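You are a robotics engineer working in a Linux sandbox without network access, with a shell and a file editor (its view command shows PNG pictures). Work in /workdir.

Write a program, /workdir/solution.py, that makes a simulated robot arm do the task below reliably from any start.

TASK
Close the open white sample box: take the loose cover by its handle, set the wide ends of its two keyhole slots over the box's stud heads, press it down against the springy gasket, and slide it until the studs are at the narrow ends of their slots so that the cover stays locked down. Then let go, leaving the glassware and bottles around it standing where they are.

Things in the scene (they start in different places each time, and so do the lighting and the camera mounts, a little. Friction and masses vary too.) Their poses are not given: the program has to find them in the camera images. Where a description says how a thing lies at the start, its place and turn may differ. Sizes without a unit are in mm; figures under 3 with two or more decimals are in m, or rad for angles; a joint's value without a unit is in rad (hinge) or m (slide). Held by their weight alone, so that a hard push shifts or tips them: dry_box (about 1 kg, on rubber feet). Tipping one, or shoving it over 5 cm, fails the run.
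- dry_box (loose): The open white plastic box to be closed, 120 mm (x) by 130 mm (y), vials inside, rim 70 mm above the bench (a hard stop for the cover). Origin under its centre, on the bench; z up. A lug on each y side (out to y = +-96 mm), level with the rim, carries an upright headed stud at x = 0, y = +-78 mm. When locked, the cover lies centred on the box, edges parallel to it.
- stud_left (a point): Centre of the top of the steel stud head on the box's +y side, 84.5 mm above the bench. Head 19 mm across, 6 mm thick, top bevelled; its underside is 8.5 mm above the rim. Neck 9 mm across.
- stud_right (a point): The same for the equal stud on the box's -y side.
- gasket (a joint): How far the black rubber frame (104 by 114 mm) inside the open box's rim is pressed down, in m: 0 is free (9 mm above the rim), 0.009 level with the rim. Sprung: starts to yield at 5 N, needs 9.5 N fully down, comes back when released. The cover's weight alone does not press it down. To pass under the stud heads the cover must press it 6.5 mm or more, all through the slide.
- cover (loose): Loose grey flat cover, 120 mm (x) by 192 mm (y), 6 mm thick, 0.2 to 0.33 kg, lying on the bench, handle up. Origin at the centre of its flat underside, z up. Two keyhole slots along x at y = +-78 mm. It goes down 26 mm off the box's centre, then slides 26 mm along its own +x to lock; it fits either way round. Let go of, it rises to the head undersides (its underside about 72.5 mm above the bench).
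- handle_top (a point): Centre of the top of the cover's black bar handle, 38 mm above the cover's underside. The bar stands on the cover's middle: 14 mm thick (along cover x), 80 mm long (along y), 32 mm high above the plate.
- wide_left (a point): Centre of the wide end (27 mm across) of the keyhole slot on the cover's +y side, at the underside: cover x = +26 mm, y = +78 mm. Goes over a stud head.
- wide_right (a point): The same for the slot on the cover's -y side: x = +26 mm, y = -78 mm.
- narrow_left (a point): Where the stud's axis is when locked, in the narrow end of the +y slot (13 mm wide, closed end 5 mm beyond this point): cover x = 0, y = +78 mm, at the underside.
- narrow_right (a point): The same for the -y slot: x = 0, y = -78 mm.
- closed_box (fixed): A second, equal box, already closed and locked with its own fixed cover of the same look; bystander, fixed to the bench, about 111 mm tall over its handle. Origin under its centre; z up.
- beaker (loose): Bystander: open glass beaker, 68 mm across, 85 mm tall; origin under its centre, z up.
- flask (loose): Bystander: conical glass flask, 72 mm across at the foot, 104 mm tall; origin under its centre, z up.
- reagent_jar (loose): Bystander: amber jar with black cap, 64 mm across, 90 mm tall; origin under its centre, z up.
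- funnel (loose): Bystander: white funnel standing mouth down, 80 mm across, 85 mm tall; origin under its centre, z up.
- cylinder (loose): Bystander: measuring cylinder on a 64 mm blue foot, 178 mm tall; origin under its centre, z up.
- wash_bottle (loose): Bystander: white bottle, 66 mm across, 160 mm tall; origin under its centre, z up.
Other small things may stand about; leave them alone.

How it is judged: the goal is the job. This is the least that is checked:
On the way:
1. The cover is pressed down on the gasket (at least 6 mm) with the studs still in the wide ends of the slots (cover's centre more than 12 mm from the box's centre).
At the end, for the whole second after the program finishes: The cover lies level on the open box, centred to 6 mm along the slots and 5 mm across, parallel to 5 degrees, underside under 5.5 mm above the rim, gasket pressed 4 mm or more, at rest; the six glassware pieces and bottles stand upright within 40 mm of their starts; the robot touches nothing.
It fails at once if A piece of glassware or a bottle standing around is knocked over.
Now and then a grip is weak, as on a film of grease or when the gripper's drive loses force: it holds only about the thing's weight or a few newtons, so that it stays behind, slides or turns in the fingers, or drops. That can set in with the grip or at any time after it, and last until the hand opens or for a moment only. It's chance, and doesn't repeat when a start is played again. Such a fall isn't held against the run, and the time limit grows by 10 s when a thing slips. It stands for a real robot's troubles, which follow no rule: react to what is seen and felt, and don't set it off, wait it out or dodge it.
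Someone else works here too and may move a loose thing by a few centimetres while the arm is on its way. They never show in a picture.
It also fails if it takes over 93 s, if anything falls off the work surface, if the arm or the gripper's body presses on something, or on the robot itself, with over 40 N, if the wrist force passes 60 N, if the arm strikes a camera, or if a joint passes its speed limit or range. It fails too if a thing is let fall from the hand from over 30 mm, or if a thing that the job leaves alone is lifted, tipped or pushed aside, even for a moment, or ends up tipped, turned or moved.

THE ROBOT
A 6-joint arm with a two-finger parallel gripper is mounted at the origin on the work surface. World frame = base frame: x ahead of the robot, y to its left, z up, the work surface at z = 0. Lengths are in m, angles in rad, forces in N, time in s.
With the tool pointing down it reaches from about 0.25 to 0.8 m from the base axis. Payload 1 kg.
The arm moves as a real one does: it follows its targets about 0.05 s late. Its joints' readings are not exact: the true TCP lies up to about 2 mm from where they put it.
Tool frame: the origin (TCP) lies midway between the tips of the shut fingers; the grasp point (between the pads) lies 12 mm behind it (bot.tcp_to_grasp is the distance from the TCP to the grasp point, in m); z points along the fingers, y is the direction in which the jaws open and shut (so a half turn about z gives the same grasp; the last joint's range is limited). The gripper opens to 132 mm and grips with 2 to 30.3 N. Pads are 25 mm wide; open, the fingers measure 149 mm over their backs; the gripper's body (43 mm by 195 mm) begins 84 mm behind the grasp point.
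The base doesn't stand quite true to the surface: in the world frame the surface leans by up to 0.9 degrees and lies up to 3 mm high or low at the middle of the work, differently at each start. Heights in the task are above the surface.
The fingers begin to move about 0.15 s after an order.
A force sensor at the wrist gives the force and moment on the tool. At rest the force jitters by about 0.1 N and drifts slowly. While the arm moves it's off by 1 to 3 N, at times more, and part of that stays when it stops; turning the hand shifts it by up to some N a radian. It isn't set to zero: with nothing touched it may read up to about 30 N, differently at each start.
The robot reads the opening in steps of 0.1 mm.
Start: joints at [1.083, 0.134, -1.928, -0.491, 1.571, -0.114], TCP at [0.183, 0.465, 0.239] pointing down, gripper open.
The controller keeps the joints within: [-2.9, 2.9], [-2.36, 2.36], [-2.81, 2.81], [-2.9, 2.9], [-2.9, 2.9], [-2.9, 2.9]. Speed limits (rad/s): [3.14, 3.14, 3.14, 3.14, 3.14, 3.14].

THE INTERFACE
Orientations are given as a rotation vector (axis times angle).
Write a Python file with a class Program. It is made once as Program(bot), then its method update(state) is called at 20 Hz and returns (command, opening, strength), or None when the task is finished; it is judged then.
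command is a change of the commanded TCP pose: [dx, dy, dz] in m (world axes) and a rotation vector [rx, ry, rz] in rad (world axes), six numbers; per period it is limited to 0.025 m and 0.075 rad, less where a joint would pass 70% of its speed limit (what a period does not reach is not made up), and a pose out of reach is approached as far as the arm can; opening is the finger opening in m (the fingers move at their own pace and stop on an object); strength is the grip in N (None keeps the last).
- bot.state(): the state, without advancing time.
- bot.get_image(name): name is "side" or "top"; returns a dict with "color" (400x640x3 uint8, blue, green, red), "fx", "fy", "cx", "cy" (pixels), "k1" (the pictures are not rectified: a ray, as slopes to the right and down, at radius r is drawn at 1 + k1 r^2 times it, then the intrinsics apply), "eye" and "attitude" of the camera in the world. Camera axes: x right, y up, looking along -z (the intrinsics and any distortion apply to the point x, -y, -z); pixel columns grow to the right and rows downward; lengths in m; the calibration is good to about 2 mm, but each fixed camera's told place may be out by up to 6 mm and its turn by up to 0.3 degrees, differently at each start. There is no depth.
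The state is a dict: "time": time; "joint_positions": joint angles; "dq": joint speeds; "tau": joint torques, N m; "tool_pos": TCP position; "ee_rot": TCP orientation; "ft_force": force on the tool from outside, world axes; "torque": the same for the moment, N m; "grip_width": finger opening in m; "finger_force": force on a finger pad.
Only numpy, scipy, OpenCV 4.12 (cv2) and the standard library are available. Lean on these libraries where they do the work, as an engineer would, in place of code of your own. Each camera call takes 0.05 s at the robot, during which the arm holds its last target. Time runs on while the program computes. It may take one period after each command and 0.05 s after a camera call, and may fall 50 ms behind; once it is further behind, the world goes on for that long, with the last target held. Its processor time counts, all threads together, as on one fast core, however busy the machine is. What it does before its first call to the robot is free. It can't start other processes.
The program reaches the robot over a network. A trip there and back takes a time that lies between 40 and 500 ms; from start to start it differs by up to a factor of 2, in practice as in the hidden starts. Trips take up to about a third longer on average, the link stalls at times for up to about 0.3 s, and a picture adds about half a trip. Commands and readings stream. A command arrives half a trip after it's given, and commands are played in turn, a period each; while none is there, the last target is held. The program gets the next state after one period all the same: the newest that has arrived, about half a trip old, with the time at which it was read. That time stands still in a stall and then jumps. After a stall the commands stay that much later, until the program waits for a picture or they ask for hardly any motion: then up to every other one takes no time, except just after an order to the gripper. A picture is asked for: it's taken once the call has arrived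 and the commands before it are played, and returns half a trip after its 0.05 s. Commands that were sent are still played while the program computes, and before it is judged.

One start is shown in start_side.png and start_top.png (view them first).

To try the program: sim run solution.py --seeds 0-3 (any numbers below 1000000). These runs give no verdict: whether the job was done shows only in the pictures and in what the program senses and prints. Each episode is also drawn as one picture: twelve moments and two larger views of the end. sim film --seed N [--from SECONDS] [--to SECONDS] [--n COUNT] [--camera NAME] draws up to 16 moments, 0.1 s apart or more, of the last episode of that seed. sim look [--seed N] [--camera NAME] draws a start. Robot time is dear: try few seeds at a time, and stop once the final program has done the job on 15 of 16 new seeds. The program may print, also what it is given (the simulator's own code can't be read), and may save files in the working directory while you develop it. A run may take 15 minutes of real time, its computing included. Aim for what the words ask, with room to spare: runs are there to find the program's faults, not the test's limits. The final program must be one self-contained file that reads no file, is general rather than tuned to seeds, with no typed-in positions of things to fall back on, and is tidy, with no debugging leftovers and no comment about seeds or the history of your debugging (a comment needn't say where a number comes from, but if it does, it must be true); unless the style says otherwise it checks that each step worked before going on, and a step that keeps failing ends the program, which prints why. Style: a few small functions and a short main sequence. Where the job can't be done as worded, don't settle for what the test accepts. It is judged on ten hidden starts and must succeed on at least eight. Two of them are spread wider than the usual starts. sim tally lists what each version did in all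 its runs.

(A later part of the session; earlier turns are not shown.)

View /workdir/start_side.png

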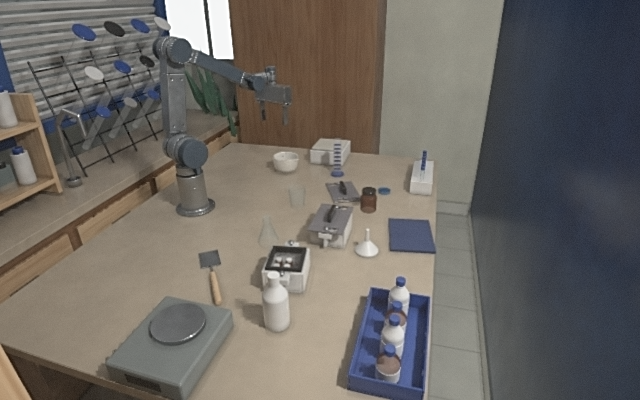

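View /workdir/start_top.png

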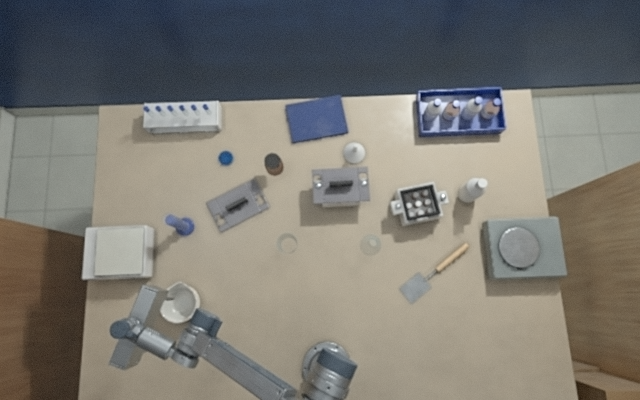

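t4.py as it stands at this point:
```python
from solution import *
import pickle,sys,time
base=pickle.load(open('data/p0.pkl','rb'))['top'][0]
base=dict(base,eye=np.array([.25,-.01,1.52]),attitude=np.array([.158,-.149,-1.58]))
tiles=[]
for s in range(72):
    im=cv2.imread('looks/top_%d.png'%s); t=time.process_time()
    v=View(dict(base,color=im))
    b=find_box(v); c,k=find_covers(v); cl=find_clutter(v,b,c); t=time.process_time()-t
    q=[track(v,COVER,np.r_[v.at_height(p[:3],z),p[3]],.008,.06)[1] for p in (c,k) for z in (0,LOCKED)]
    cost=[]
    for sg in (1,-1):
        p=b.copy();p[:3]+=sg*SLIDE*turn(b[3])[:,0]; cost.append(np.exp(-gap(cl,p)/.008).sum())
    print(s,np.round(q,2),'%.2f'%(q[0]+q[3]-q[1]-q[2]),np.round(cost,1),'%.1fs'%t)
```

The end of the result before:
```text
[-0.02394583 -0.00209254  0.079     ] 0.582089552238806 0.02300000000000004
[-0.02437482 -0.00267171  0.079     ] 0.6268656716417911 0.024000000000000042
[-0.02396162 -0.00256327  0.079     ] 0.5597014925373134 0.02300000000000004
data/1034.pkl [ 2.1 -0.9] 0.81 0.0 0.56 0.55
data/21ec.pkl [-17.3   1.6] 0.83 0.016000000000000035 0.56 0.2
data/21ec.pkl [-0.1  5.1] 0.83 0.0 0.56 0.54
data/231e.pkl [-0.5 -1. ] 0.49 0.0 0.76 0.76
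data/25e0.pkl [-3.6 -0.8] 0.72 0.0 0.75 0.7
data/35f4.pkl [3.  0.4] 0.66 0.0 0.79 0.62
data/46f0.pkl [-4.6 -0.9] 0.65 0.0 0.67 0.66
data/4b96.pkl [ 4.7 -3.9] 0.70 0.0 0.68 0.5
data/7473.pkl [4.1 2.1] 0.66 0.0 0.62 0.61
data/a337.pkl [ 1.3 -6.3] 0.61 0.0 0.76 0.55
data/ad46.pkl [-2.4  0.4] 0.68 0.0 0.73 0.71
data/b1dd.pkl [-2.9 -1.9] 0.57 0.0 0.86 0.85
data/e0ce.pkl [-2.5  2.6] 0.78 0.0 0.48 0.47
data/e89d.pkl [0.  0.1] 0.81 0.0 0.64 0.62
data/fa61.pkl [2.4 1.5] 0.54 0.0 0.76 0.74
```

```bash
cd /workdir; (cat src.py dev.py; echo "SIGN=1;MODES={'5a9e':'onbox'}"; cat inj.py) > run.py; sim run run.py --seeds 9 | grep -v drawn;  sim run run.py --seeds 55-58 | grep -v "drawn\|strip\|mode"
```

```text
seed 9: ran (74.53 s, 2.33 s of it while the program computed)
  peaks (forces smoothed over 0.04 s; joint_speed as a share of its limit): {'wrist_N': 21.17, 'joint_speed': 0.44}; upsets: ['cover was moved 22 mm at 6.0 s']
  printed:
    data/5a9e.pkl
    mode onbox
    6.9 peek [ 0.6705 -0.0515  0.      1.8226] 0.2198 [ 0.0256 -0.0015  0.      0.1931]
    9.8 clear [ 0.6258 -0.0599  0.      1.6311] 0.8022 [-0.019  -0.0099  0.      0.0017]
    17.3 plate 0.0042 0.0076
    20.8 held [0.0055 0.0056] -0.5629 0.5934
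    20.8 box [ 0.5771 -0.2695  0.      0.2236] 0.8188 [0.0001 0.0001 0.     0.0017]
    23.6 held [0.0056 0.0064] -0.0618 0.4176
    try failed: injected
    31.5 fallen [0.848  0.     0.     0.1396] 0.5209
    31.5 on box [ 0.5528 -0.277   0.079  -6.0626] 0.597
    37.1 peek [ 0.5568 -0.2761  0.079  -6.0255] 0.4478 [0.004  0.0009 0.     0.0372]
    39.6 clear [ 0.5503 -0.2748  0.079  -6.0603] 0.6567 [-0.0026  0.0022  0.      0.0023]
    49.6 plate 0.0766 0.0046
    52.5 held [0.0064 0.0019] -0.2412 0.6044
    52.5 box [ 0.5772 -0.2694  0.      0.2237] 0.7625 [0.     0.0001 0.     0.0001]
    55.3 held [0.0064 0.0008] -0.0549 0.5055
    61.7 press 0.0091 0.0019
    69.1 left 0.001
    73.1 final [ 0.0017 -0.0032  0.0725] -0.6183 0.7985
    73.1 strip [0.56 0.56 0.56 0.56 0.55 0.55 0.55 0.55 0.55 0.57 0.61 0.68 0.73 0.76 0.77 0.77 0.77 0.77 0.77 0.78 0.78 0.78 0.8  0.79 0.78]
    the box is closed and locked
1 run
seed 55: ran (41.73 s, 0.92 s of it while the program computed)
  peaks (forces smoothed over 0.04 s; joint_speed as a share of its limit): {'wrist_N': 22.33, 'joint_speed': 0.51}; upsets: ['cover was moved 21 mm at 3.5 s']
  printed:
    data/0ba3.pkl
    5.0 peek [0.4743 0.2245 0.     1.3022] 0.6264 [ 0.0084  0.0189  0.     -0.0066]
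    7.9 clear [0.4741 0.2242 0.     1.3062] 0.7527 [ 0.0082  0.0186  0.     -0.0026]
    15.0 plate 0.0061 0.0096
    19.0 held [-0.0067  0.0112] -0.5197 0.4945
    19.0 box [ 0.5555 -0.2813  0.      2.9193] 0.775 [-0.0003 -0.      0.     -0.0041]
    21.8 held [-0.0075  0.011 ] -0.4341 0.5
    28.7 press 0.0092 0.0013
    36.1 left 0.0009
    40.2 final [ 0.003  -0.001   0.0725] -0.2353 0.5
    the box is closed and locked
seed 56: ran (39.41 s, 0.95 s of it while the program computed)
  peaks (forces smoothed over 0.04 s; joint_speed as a share of its limit): {'wrist_N': 21.54, 'joint_speed': 0.26}
  printed:
    data/207a.pkl
    6.7 peek [ 0.5806 -0.0253  0.      0.0166] 0.6978 [-0.     -0.0007  0.      0.0029]
    12.9 plate 0.006 0.0097
    15.3 held [ 0.0033 -0.0002] -0.0386 0.7692
    15.3 box [ 0.5912 -0.3174  0.      0.1687] 0.825 [-0.0003  0.      0.     -0.0028]
    18.3 held [ 0.0037 -0.0018] -0.3988 0.4231
    26.1 press 0.0091 0.0027
    33.6 left 0.0006
    37.9 final [ 0.0034 -0.0046  0.0725] -0.5532 0.694
    the box is closed and locked
seed 57: ran (38.97 s, 0.89 s of it while the program computed)
  peaks (forces smoothed over 0.04 s; joint_speed as a share of its limit): {'wrist_N': 23.46, 'joint_speed': 0.24}
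  printed:
    data/f17c.pkl
    6.8 peek [ 0.5663 -0.2563  0.      1.901 ] 0.4725 [0.0002 0.0002 0.     0.0061]
    12.8 plate 0.0045 0.0085
    15.9 held [ 0.0009 -0.001 ] -0.6326 0.5659
    15.9 box [0.5134 0.3047 0.     3.0086] 0.8812 [-0.0001  0.0002  0.     -0.006 ]
    18.7 held [ 0.0024 -0.0018] 0.2531 0.3571
    26.1 press 0.0093 0.0025
    33.5 left 0.0008
    37.5 final [-0.0013  0.0017  0.0725] 0.9085 0.4478
    the box is closed and locked
seed 58: ran (44.7 s, 0.83 s of it while the program computed)
  peaks (forces smoothed over 0.04 s; joint_speed as a share of its limit): {'wrist_N': 26.42, 'joint_speed': 0.4}; upsets: ['cover was moved 17 mm at 4.4 s']
  printed:
    data/5ca8.pkl
    7.0 peek [0.5068 0.0809 0.     2.5429] 0.4286 [-0.0086 -0.0126  0.     -0.0234]
    9.8 clear [0.5043 0.0802 0.     2.5562] 0.7747 [-0.011  -0.0133  0.     -0.0101]
    16.8 plate 0.0045 0.008
    22.8 held [ 0.0004 -0.006 ] 0.2825 0.7088
    22.8 box [0.4461 0.3919 0.     2.9075] 0.9 [ 0.0003  0.0002  0.     -0.0004]
    25.5 held [ 0.0004 -0.0056] 0.4003 0.3077
    31.6 press 0.0095 0.0044
    39.4 left 0.001
    43.2 final [0.0024 0.0021 0.0725] 0.5963 0.7985
    the box is closed and locked
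4 run
```

```bash
cd /workdir; grep -v '^\s*log(' src.py > solution.py; grep -n "log(" solution.py; python3 -m pyflakes solution.py 2>&1 | head -3; awk 'length>110' solution.py; wc -l solution.py; sim run solution.py --seeds 1000-1007 | grep -v "printed:"
```

```text
98:        self.warmth = np.log((red + 10) / (blue + 10))      # unchanged by shadows
633 solution.py
seed 1000: ran (40.42 s, 0.96 s of it while the program computed)
  peaks (forces smoothed over 0.04 s; joint_speed as a share of its limit): {'wrist_N': 24.15, 'joint_speed': 0.4}; upsets: ['cover was moved 30 mm at 3.6 s']
    the box is closed and locked
seed 1001: ran (40.33 s, 0.95 s of it while the program computed)
  peaks (forces smoothed over 0.04 s; joint_speed as a share of its limit): {'wrist_N': 31.9, 'joint_speed': 0.28}; upsets: ['cover was moved 31 mm at 5.1 s']
    the box is closed and locked
seed 1002: ran (40.76 s, 1.8 s of it while the program computed)
  peaks (forces smoothed over 0.04 s; joint_speed as a share of its limit): {'wrist_N': 37.44, 'joint_speed': 0.35}
    the box is closed and locked
seed 1003: ran (46.3 s, 0.9 s of it while the program computed)
  peaks (forces smoothed over 0.04 s; joint_speed as a share of its limit): {'wrist_N': 29.2, 'joint_speed': 0.41}; upsets: ['cover was moved 34 mm at 4.3 s']
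    the box is closed and locked
seed 1004: ran (40.88 s, 1.78 s of it while the program computed)
  peaks (forces smoothed over 0.04 s; joint_speed as a share of its limit): {'wrist_N': 22.66, 'joint_speed': 0.33}; upsets: ['cover was moved 32 mm at 3.5 s']
    the box is closed and locked
seed 1005: ran (38.39 s, 1.81 s of it while the program computed)
  peaks (forces smoothed over 0.04 s; joint_speed as a share of its limit): {'wrist_N': 23.23, 'joint_speed': 0.55}
    the box is closed and locked
seed 1006: ran (43.81 s, 1.21 s of it while the program computed)
  peaks (forces smoothed over 0.04 s; joint_speed as a share of its limit): {'wrist_N': 30.84, 'joint_speed': 0.27}; upsets: ['cover was moved 27 mm at 4.8 s']
    the box is closed and locked
seed 1007: ran (43.76 s, 0.93 s of it while the program computed)
  peaks (forces smoothed over 0.04 s; joint_speed as a share of its limit): {'wrist_N': 26.32, 'joint_speed': 0.32}; upsets: ['cover was moved 19 mm at 4.1 s']
    the box is closed and locked
seed 1000 drawn, picture: /workdir/pics/film_51_1000.png
seed 1001 drawn, picture: /workdir/pics/film_51_1001.png
seed 1002 drawn, picture: /workdir/pics/film_51_1002.png
seed 1003 drawn, picture: /workdir/pics/film_51_1003.png
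seed 1004 drawn, picture: /workdir/pics/film_51_1004.png
seed 1005 drawn, picture: /workdir/pics/film_51_1005.png
seed 1006 drawn, picture: /workdir/pics/film_51_1006.png
seed 1007 drawn, picture: /workdir/pics/film_51_1007.png
8 run
```

```bash
cd /workdir; sim run solution.py --seeds 1008-1015 | grep -v "printed:\|drawn"; sim tally | tail -4; python3 - <<'E'
import cv2,glob,numpy as np
T=[]
for s in range(1000,1016):
    im=cv2.imread(glob.glob('pics/film_*_%d.png'%s)[0]); t=cv2.resize(im[675+130:675+310,120:490],None,fx=1.75,fy=1.75,interpolation=cv2.INTER_CUBIC)
    cv2.putText(t,str(s),(5,20),0,.7,(0,0,255),2);T.append(t)
T+=[T[0]*0]*2
cv2.imwrite('z.png',np.vstack([np.hstack(T[i:i+3]) for i in range(0,18,3)]))
E
```

View /workdir/z.png

```text
seed 1008: ran (46.04 s, 0.92 s of it while the program computed)
  peaks (forces smoothed over 0.04 s; joint_speed as a share of its limit): {'wrist_N': 22.64, 'joint_speed': 0.36}; upsets: ['cover was moved 19 mm at 4.8 s']
    the box is closed and locked
seed 1009: ran (40.32 s, 0.88 s of it while the program computed)
  peaks (forces smoothed over 0.04 s; joint_speed as a share of its limit): {'wrist_N': 30.53, 'joint_speed': 0.3}; upsets: ['cover was moved 32 mm at 2.8 s']
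    the box is closed and locked
seed 1010: ran (39.08 s, 0.93 s of it while the program computed)
  peaks (forces smoothed over 0.04 s; joint_speed as a share of its limit): {'wrist_N': 24.25, 'joint_speed': 0.33}
    the box is closed and locked
seed 1011: ran (46.43 s, 0.94 s of it while the program computed)
  peaks (forces smoothed over 0.04 s; joint_speed as a share of its limit): {'wrist_N': 30.37, 'joint_speed': 0.57}; upsets: ['cover was moved 32 mm at 5.3 s']
    the box is closed and locked
seed 1012: ran (43.84 s, 1.39 s of it while the program computed)
  peaks (forces smoothed over 0.04 s; joint_speed as a share of its limit): {'wrist_N': 38.18, 'joint_speed': 0.41}
    the box is closed and locked
seed 1013: ran (45.14 s, 1.05 s of it while the program computed)
  peaks (forces smoothed over 0.04 s; joint_speed as a share of its limit): {'wrist_N': 21.15, 'joint_speed': 0.41}; upsets: ['cover was moved 30 mm at 3.7 s']
    the box is closed and locked
seed 1014: ran (41.63 s, 0.86 s of it while the program computed)
  peaks (forces smoothed over 0.04 s; joint_speed as a share of its limit): {'wrist_N': 33.19, 'joint_speed': 0.37}
    the box is closed and locked
seed 1015: ran (40.16 s, 0.92 s of it while the program computed)
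  peaks (forces smoothed over 0.04 s; joint_speed as a share of its limit): {'wrist_N': 22.17, 'joint_speed': 0.34}; upsets: ['cover was moved 29 mm at 2.8 s']
    the box is closed and locked
8 run
version 7, run.py: 6 runs, on seeds 7-12; peak wrist force 28 N, highest fall 0 mm, largest shift of a thing to be left alone 0 mm
version 8, run.py: 3 runs, on seeds 8-10; peak wrist force 25 N, highest fall 6 mm, largest shift of a thing to be left alone 0 mm
version 9, run.py: 5 runs, on seeds 9,55-58; peak wrist force 26 N, highest fall 4 mm, largest shift of a thing to be left alone 0 mm
version 10, solution.py as it stands: 16 runs, on seeds 1000-1015; peak wrist force 38 N, highest fall 0 mm, largest shift of a thing to be left alone 6 mm
```

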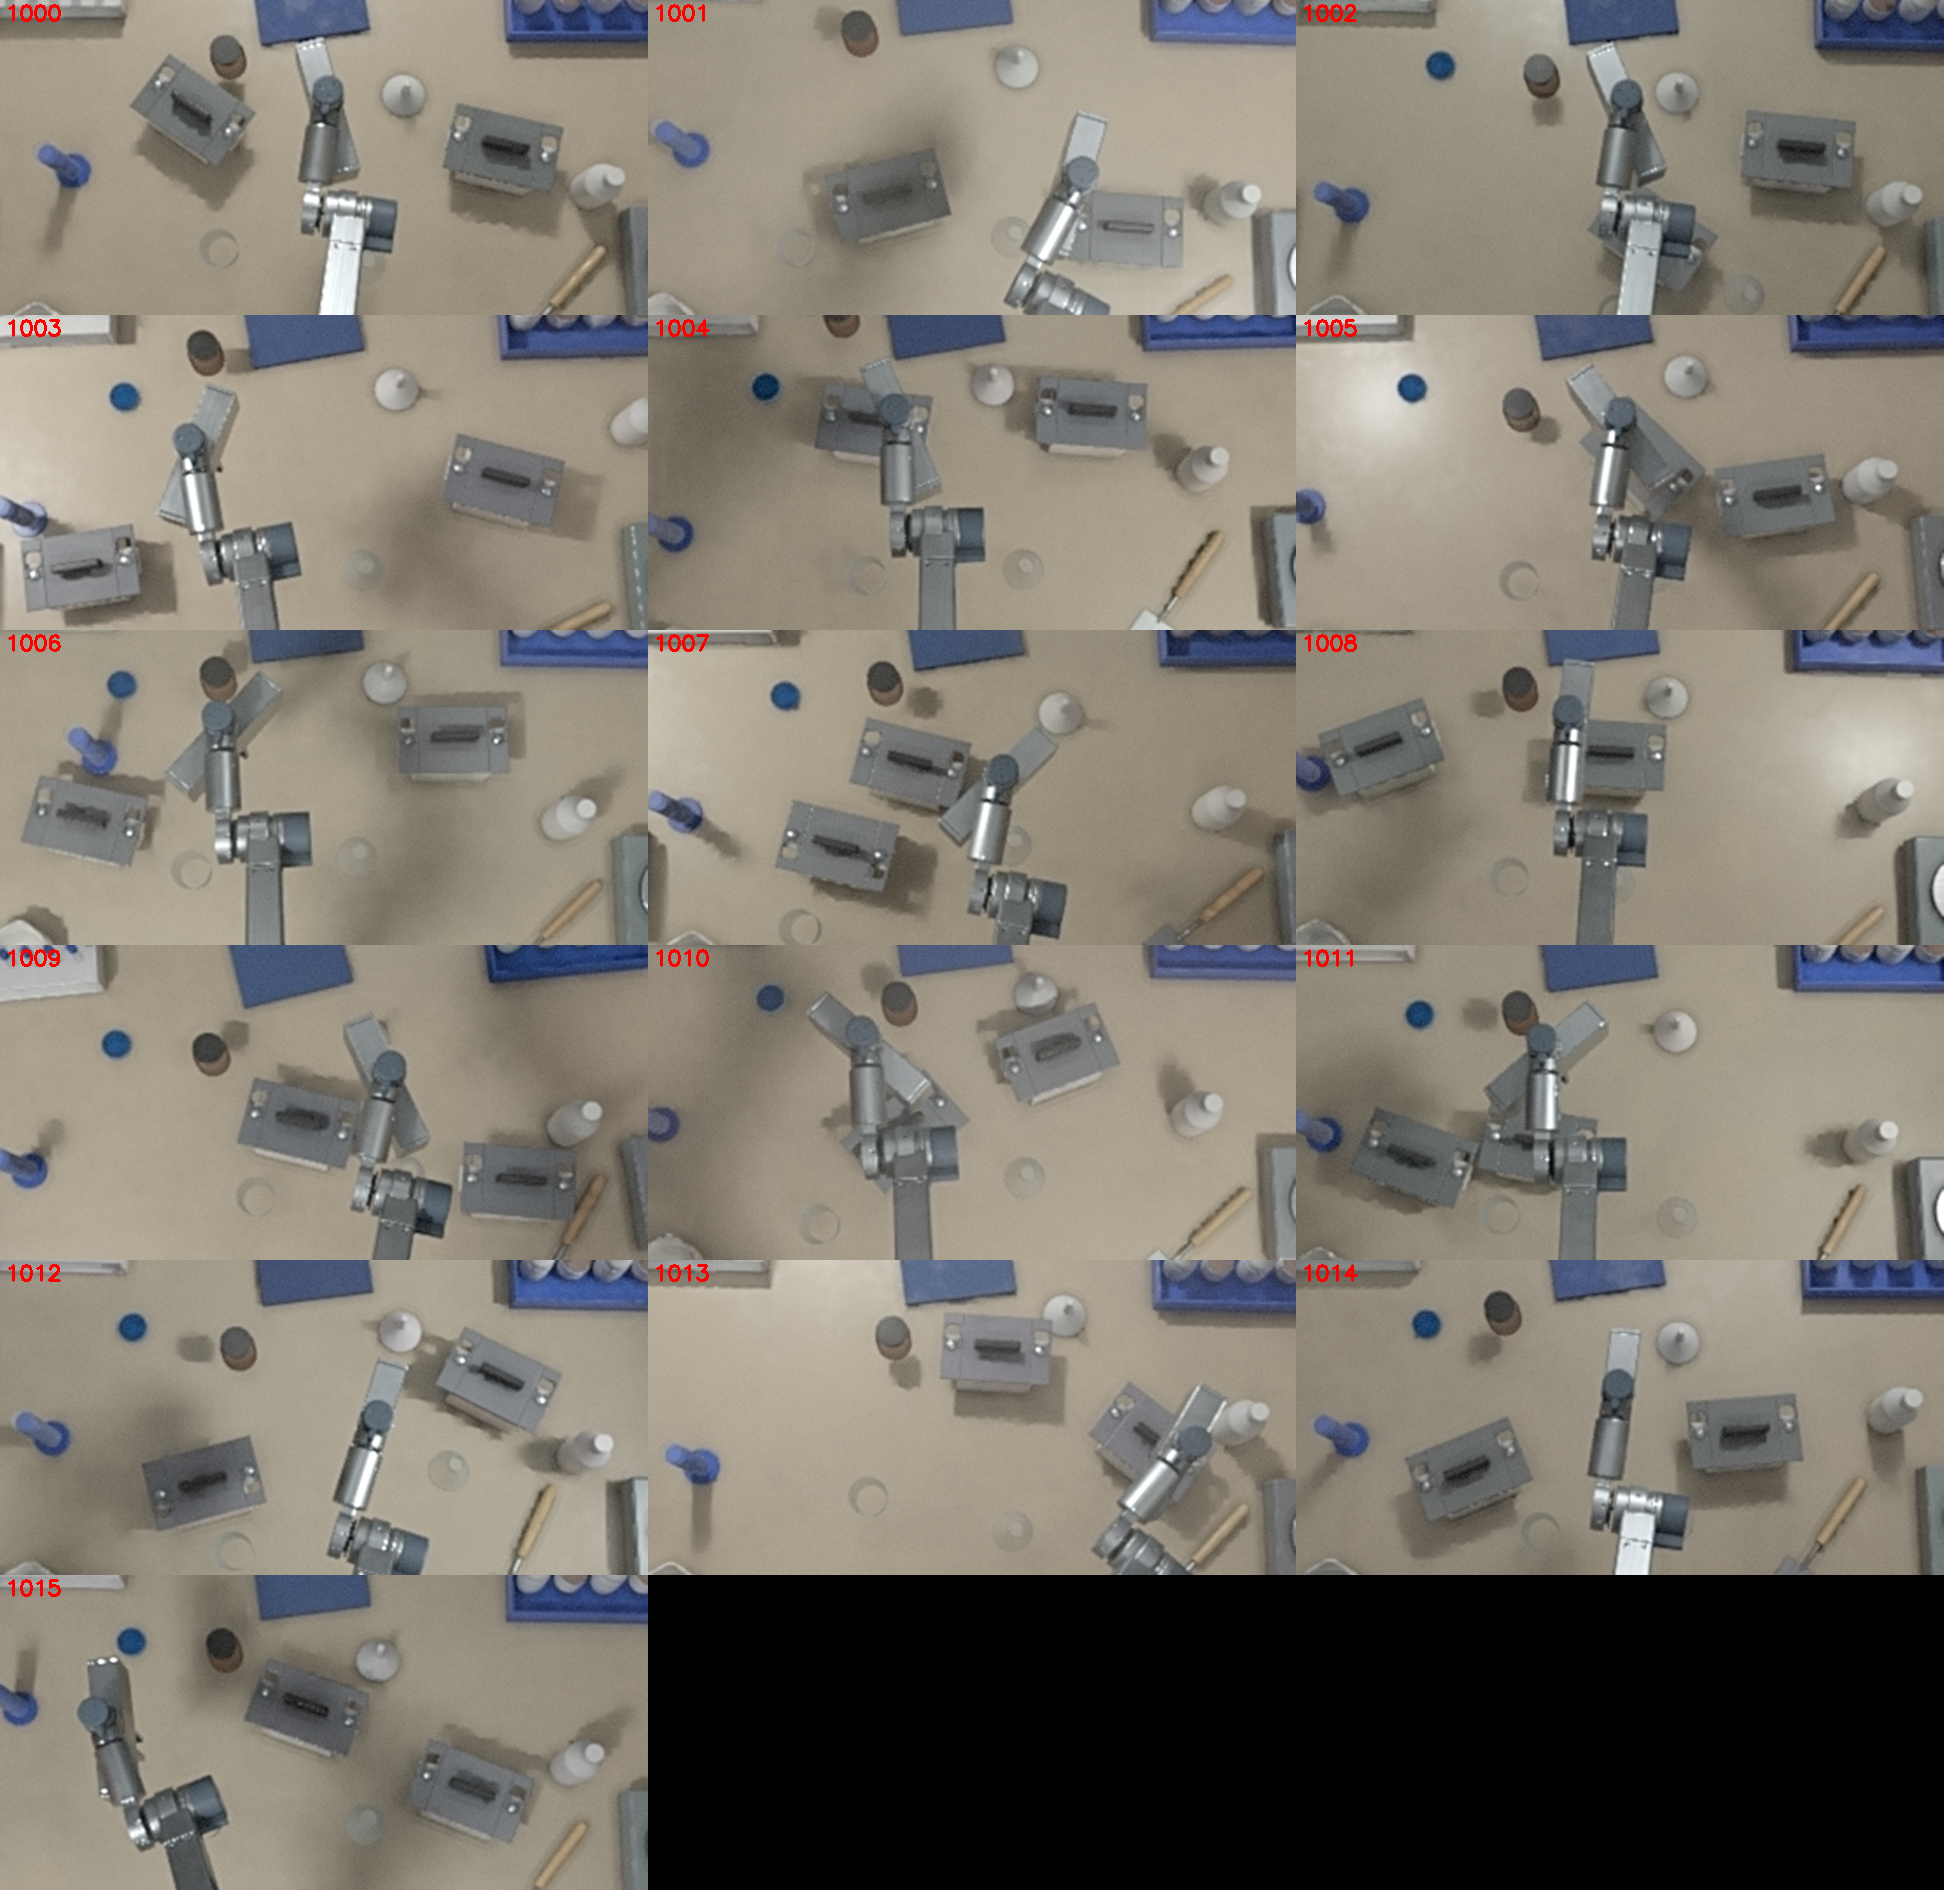

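```bash
cd /workdir; for s in $(seq 1000 1015); do sim look --seed $s --camera top >/dev/null; mv $(ls -t pics/look*.png|head -1) looks/top_$s.png; done; python3 - <<'E'
import cv2,glob,numpy as np
T=[]
for s in range(1000,1016):
    im=cv2.imread(glob.glob('pics/film_*_%d.png'%s)[0]); e=im[675:,:600]
    a=cv2.imread('looks/top_%d.png'%s); best=None
    k=e.shape[0]/400
    a=cv2.resize(a,None,fx=k,fy=k,interpolation=cv2.INTER_AREA) if abs(k-1)>.01 else a
    if s==1000: print(im.shape,a.shape)
    a0=cv2.imread('looks/top_%d.png'%s)
    sift=cv2.SIFT_create(); k1,d1=sift.detectAndCompute(a0,None);k2,d2=sift.detectAndCompute(e,None)
    m=[x for x,y in cv2.BFMatcher().knnMatch(d1,d2,2) if x.distance<.75*y.distance]
    H,_=cv2.findHomography(np.float32([k1[x.queryIdx].pt for x in m]),np.float32([k2[x.trainIdx].pt for x in m]),cv2.RANSAC,1.0)
    a=cv2.warpPerspective(a0,H,(600,e.shape[0]))
    g=lambda x:cv2.cvtColor(x,6)
    t=np.dstack([g(a),g(a),g(e)])[120:330,100:510]
    t=cv2.resize(t,None,fx=1.6,fy=1.6,interpolation=cv2.INTER_CUBIC);cv2.putText(t,str(s),(5,20),0,.7,(0,255,255),2);T.append(t)
T+=[T[0]*0]*2
cv2.imwrite('z.png',np.vstack([np.hstack(T[i:i+3]) for i in range(0,18,3)]))
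E
```

View /workdir/z.png

```text
(1125, 1200, 3) (450, 720, 3)
```

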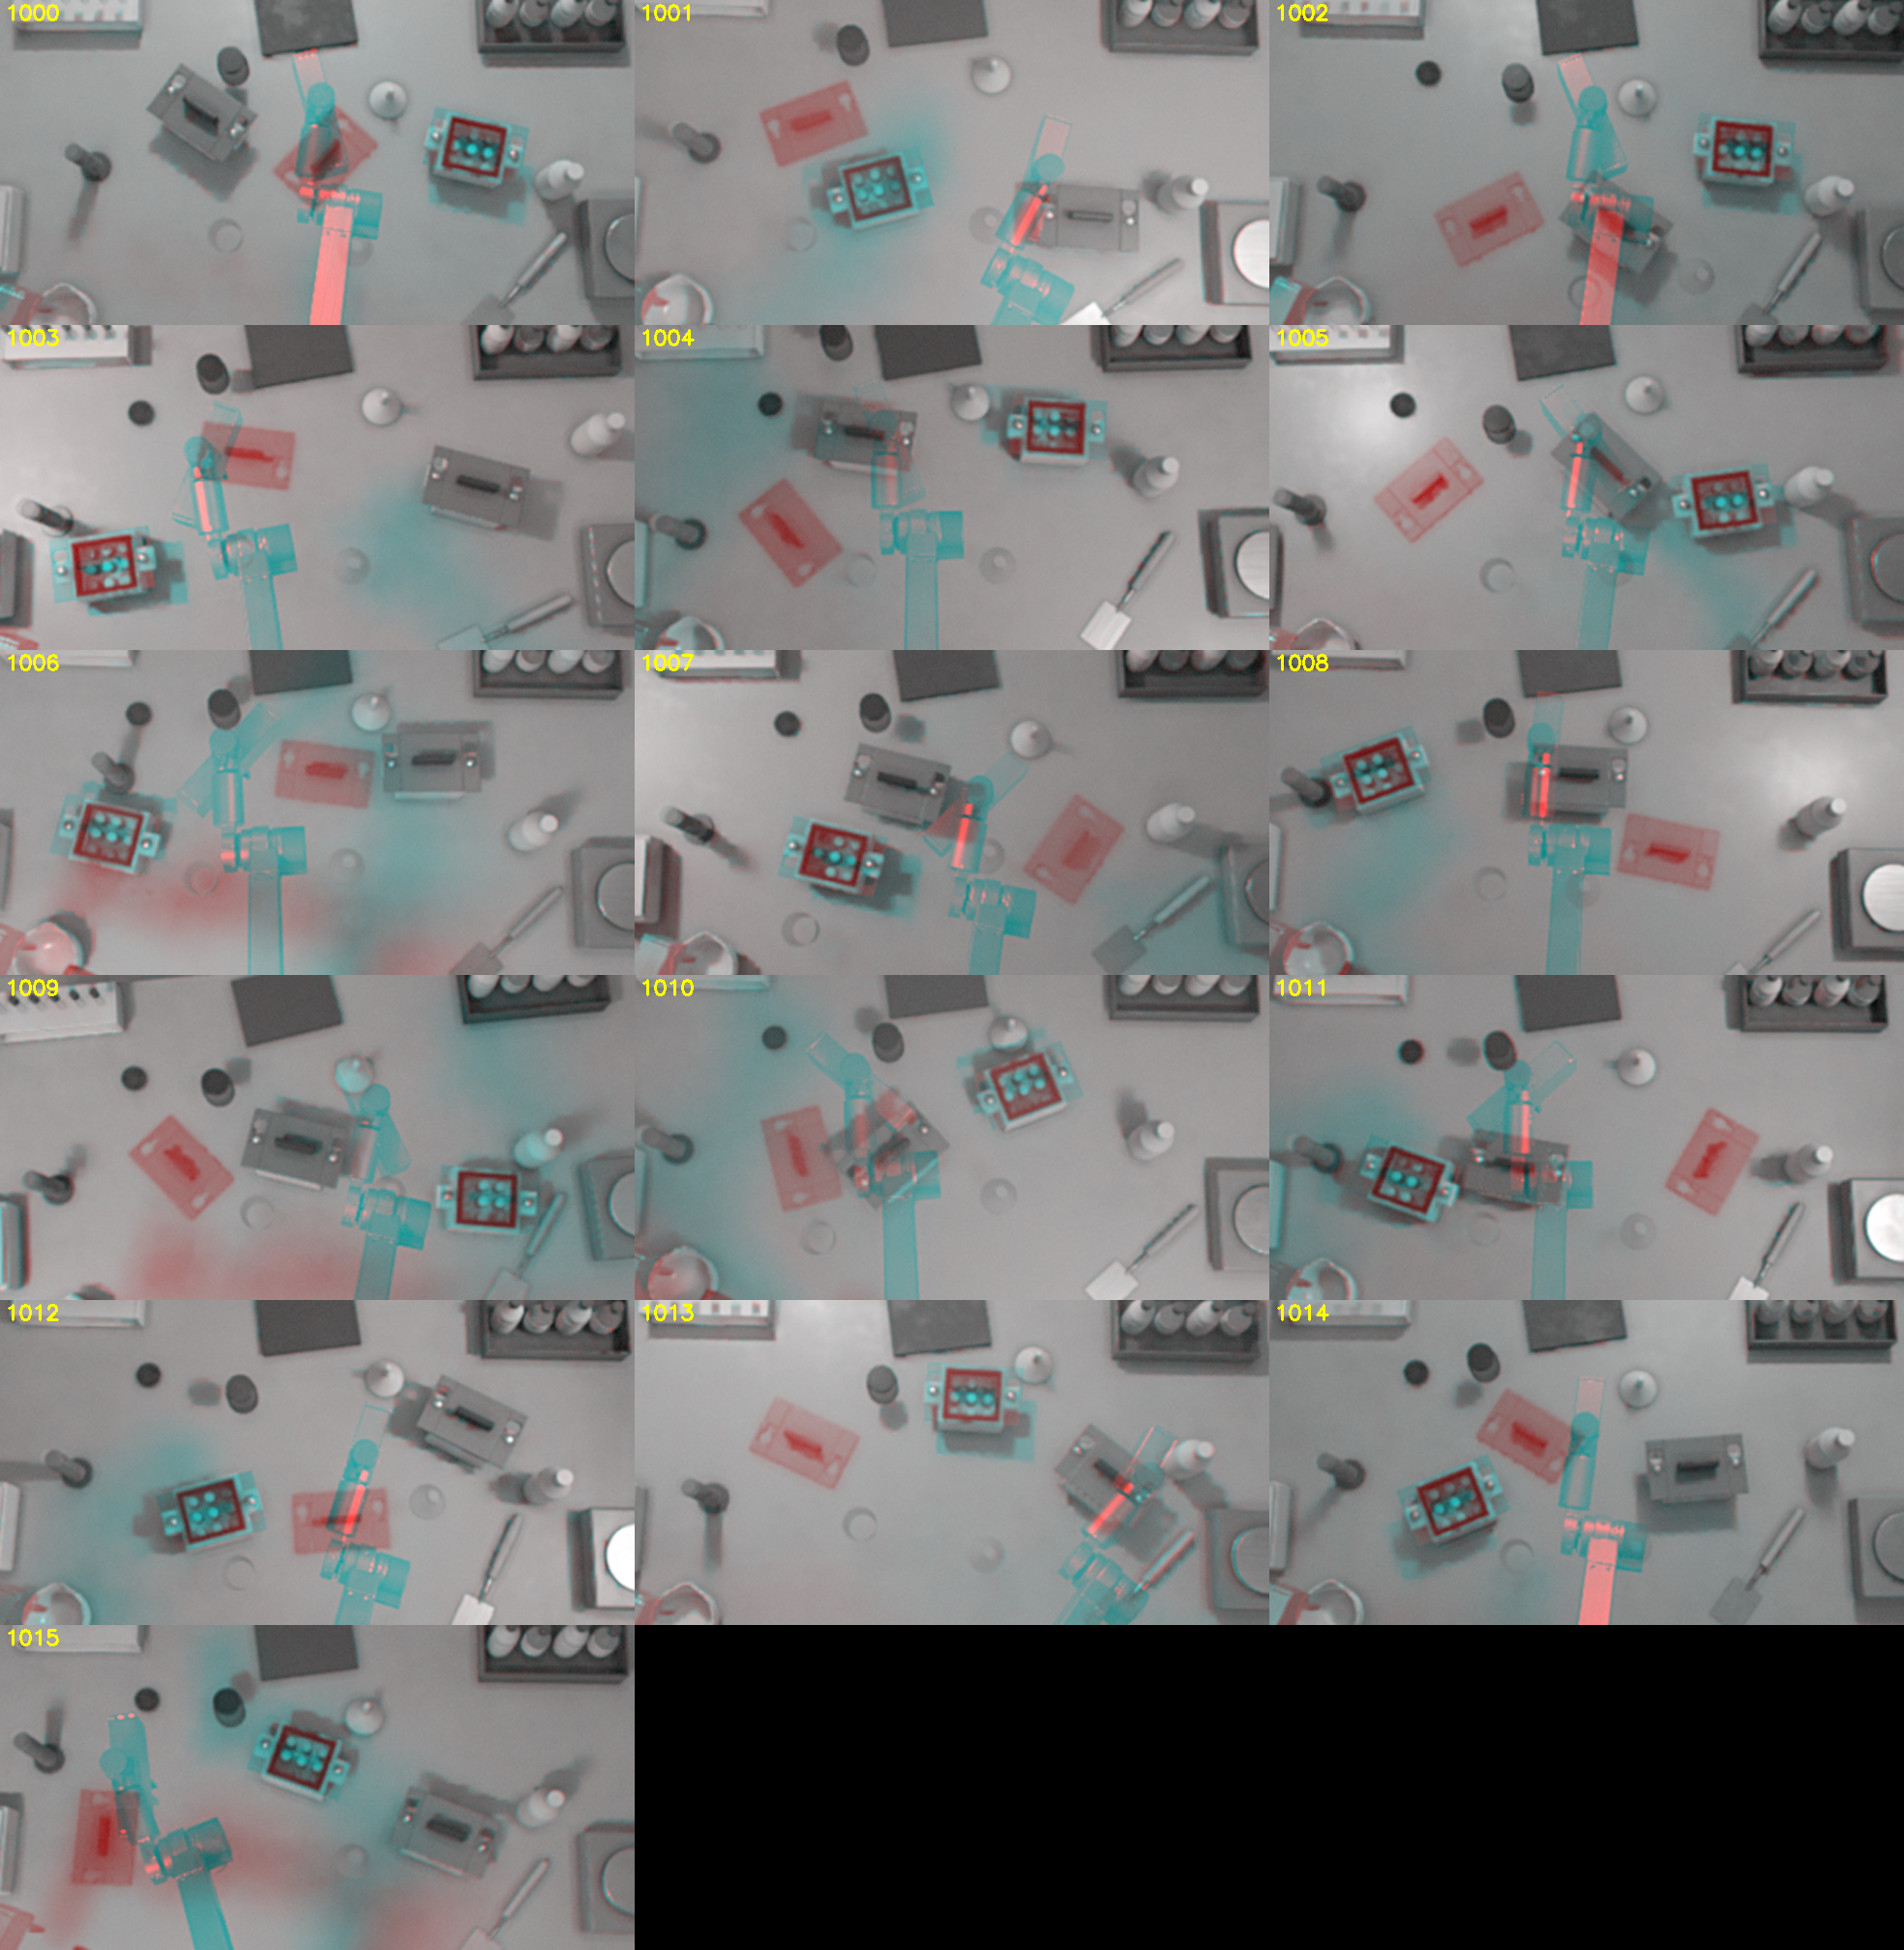

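```bash
cd /workdir; python3 - <<'E'
import cv2,numpy as np
z=cv2.imread('z.png');k=1968/1904
P={'1003cyl':(50,520),'1004beak':(860,570),'1004fun':(970,402),'1006cyl':(115,775),'1008cyl':(1305,790),'1008fl':(1585,890),'1009beak':(257,1215),'1009bot':(540,1150),'1009jar':(217,1088),'1010fun':(1008,1035),'1010beak':(818,1238),'1011bot':(1810,1163),'1012fl':(428,1502),'1013fun':(1033,1365),'1015cyl':(42,1755),'1015cap':(147,1700),'1001beak':(800,235),'1005bot':(1810,485),'1007bot':(1172,822),'1007fl':(990,855),'1014jar':(1483,1362),'1000jar':(232,65),'1000fun':(388,100),'1009sp':(540,1230)}
z=cv2.copyMakeBorder(z,60,60,60,60,0);T=[]
for n,(x,y) in P.items():
    x=int(x*k)+60;y=int(y*k)+60;t=z[y-40:y+40,x-40:x+40].astype(np.float32)
    t=(t-t.mean((0,1)))*2.2+128
    t=cv2.resize(np.clip(t,0,255).astype(np.uint8),None,fx=4,fy=4,interpolation=cv2.INTER_CUBIC);cv2.putText(t,n,(5,20),0,.7,(0,255,255),2);T.append(t)
cv2.imwrite('m.png',np.vstack([np.hstack(T[i:i+6]) for i in range(0,24,6)]))
E
```

View /workdir/m.png

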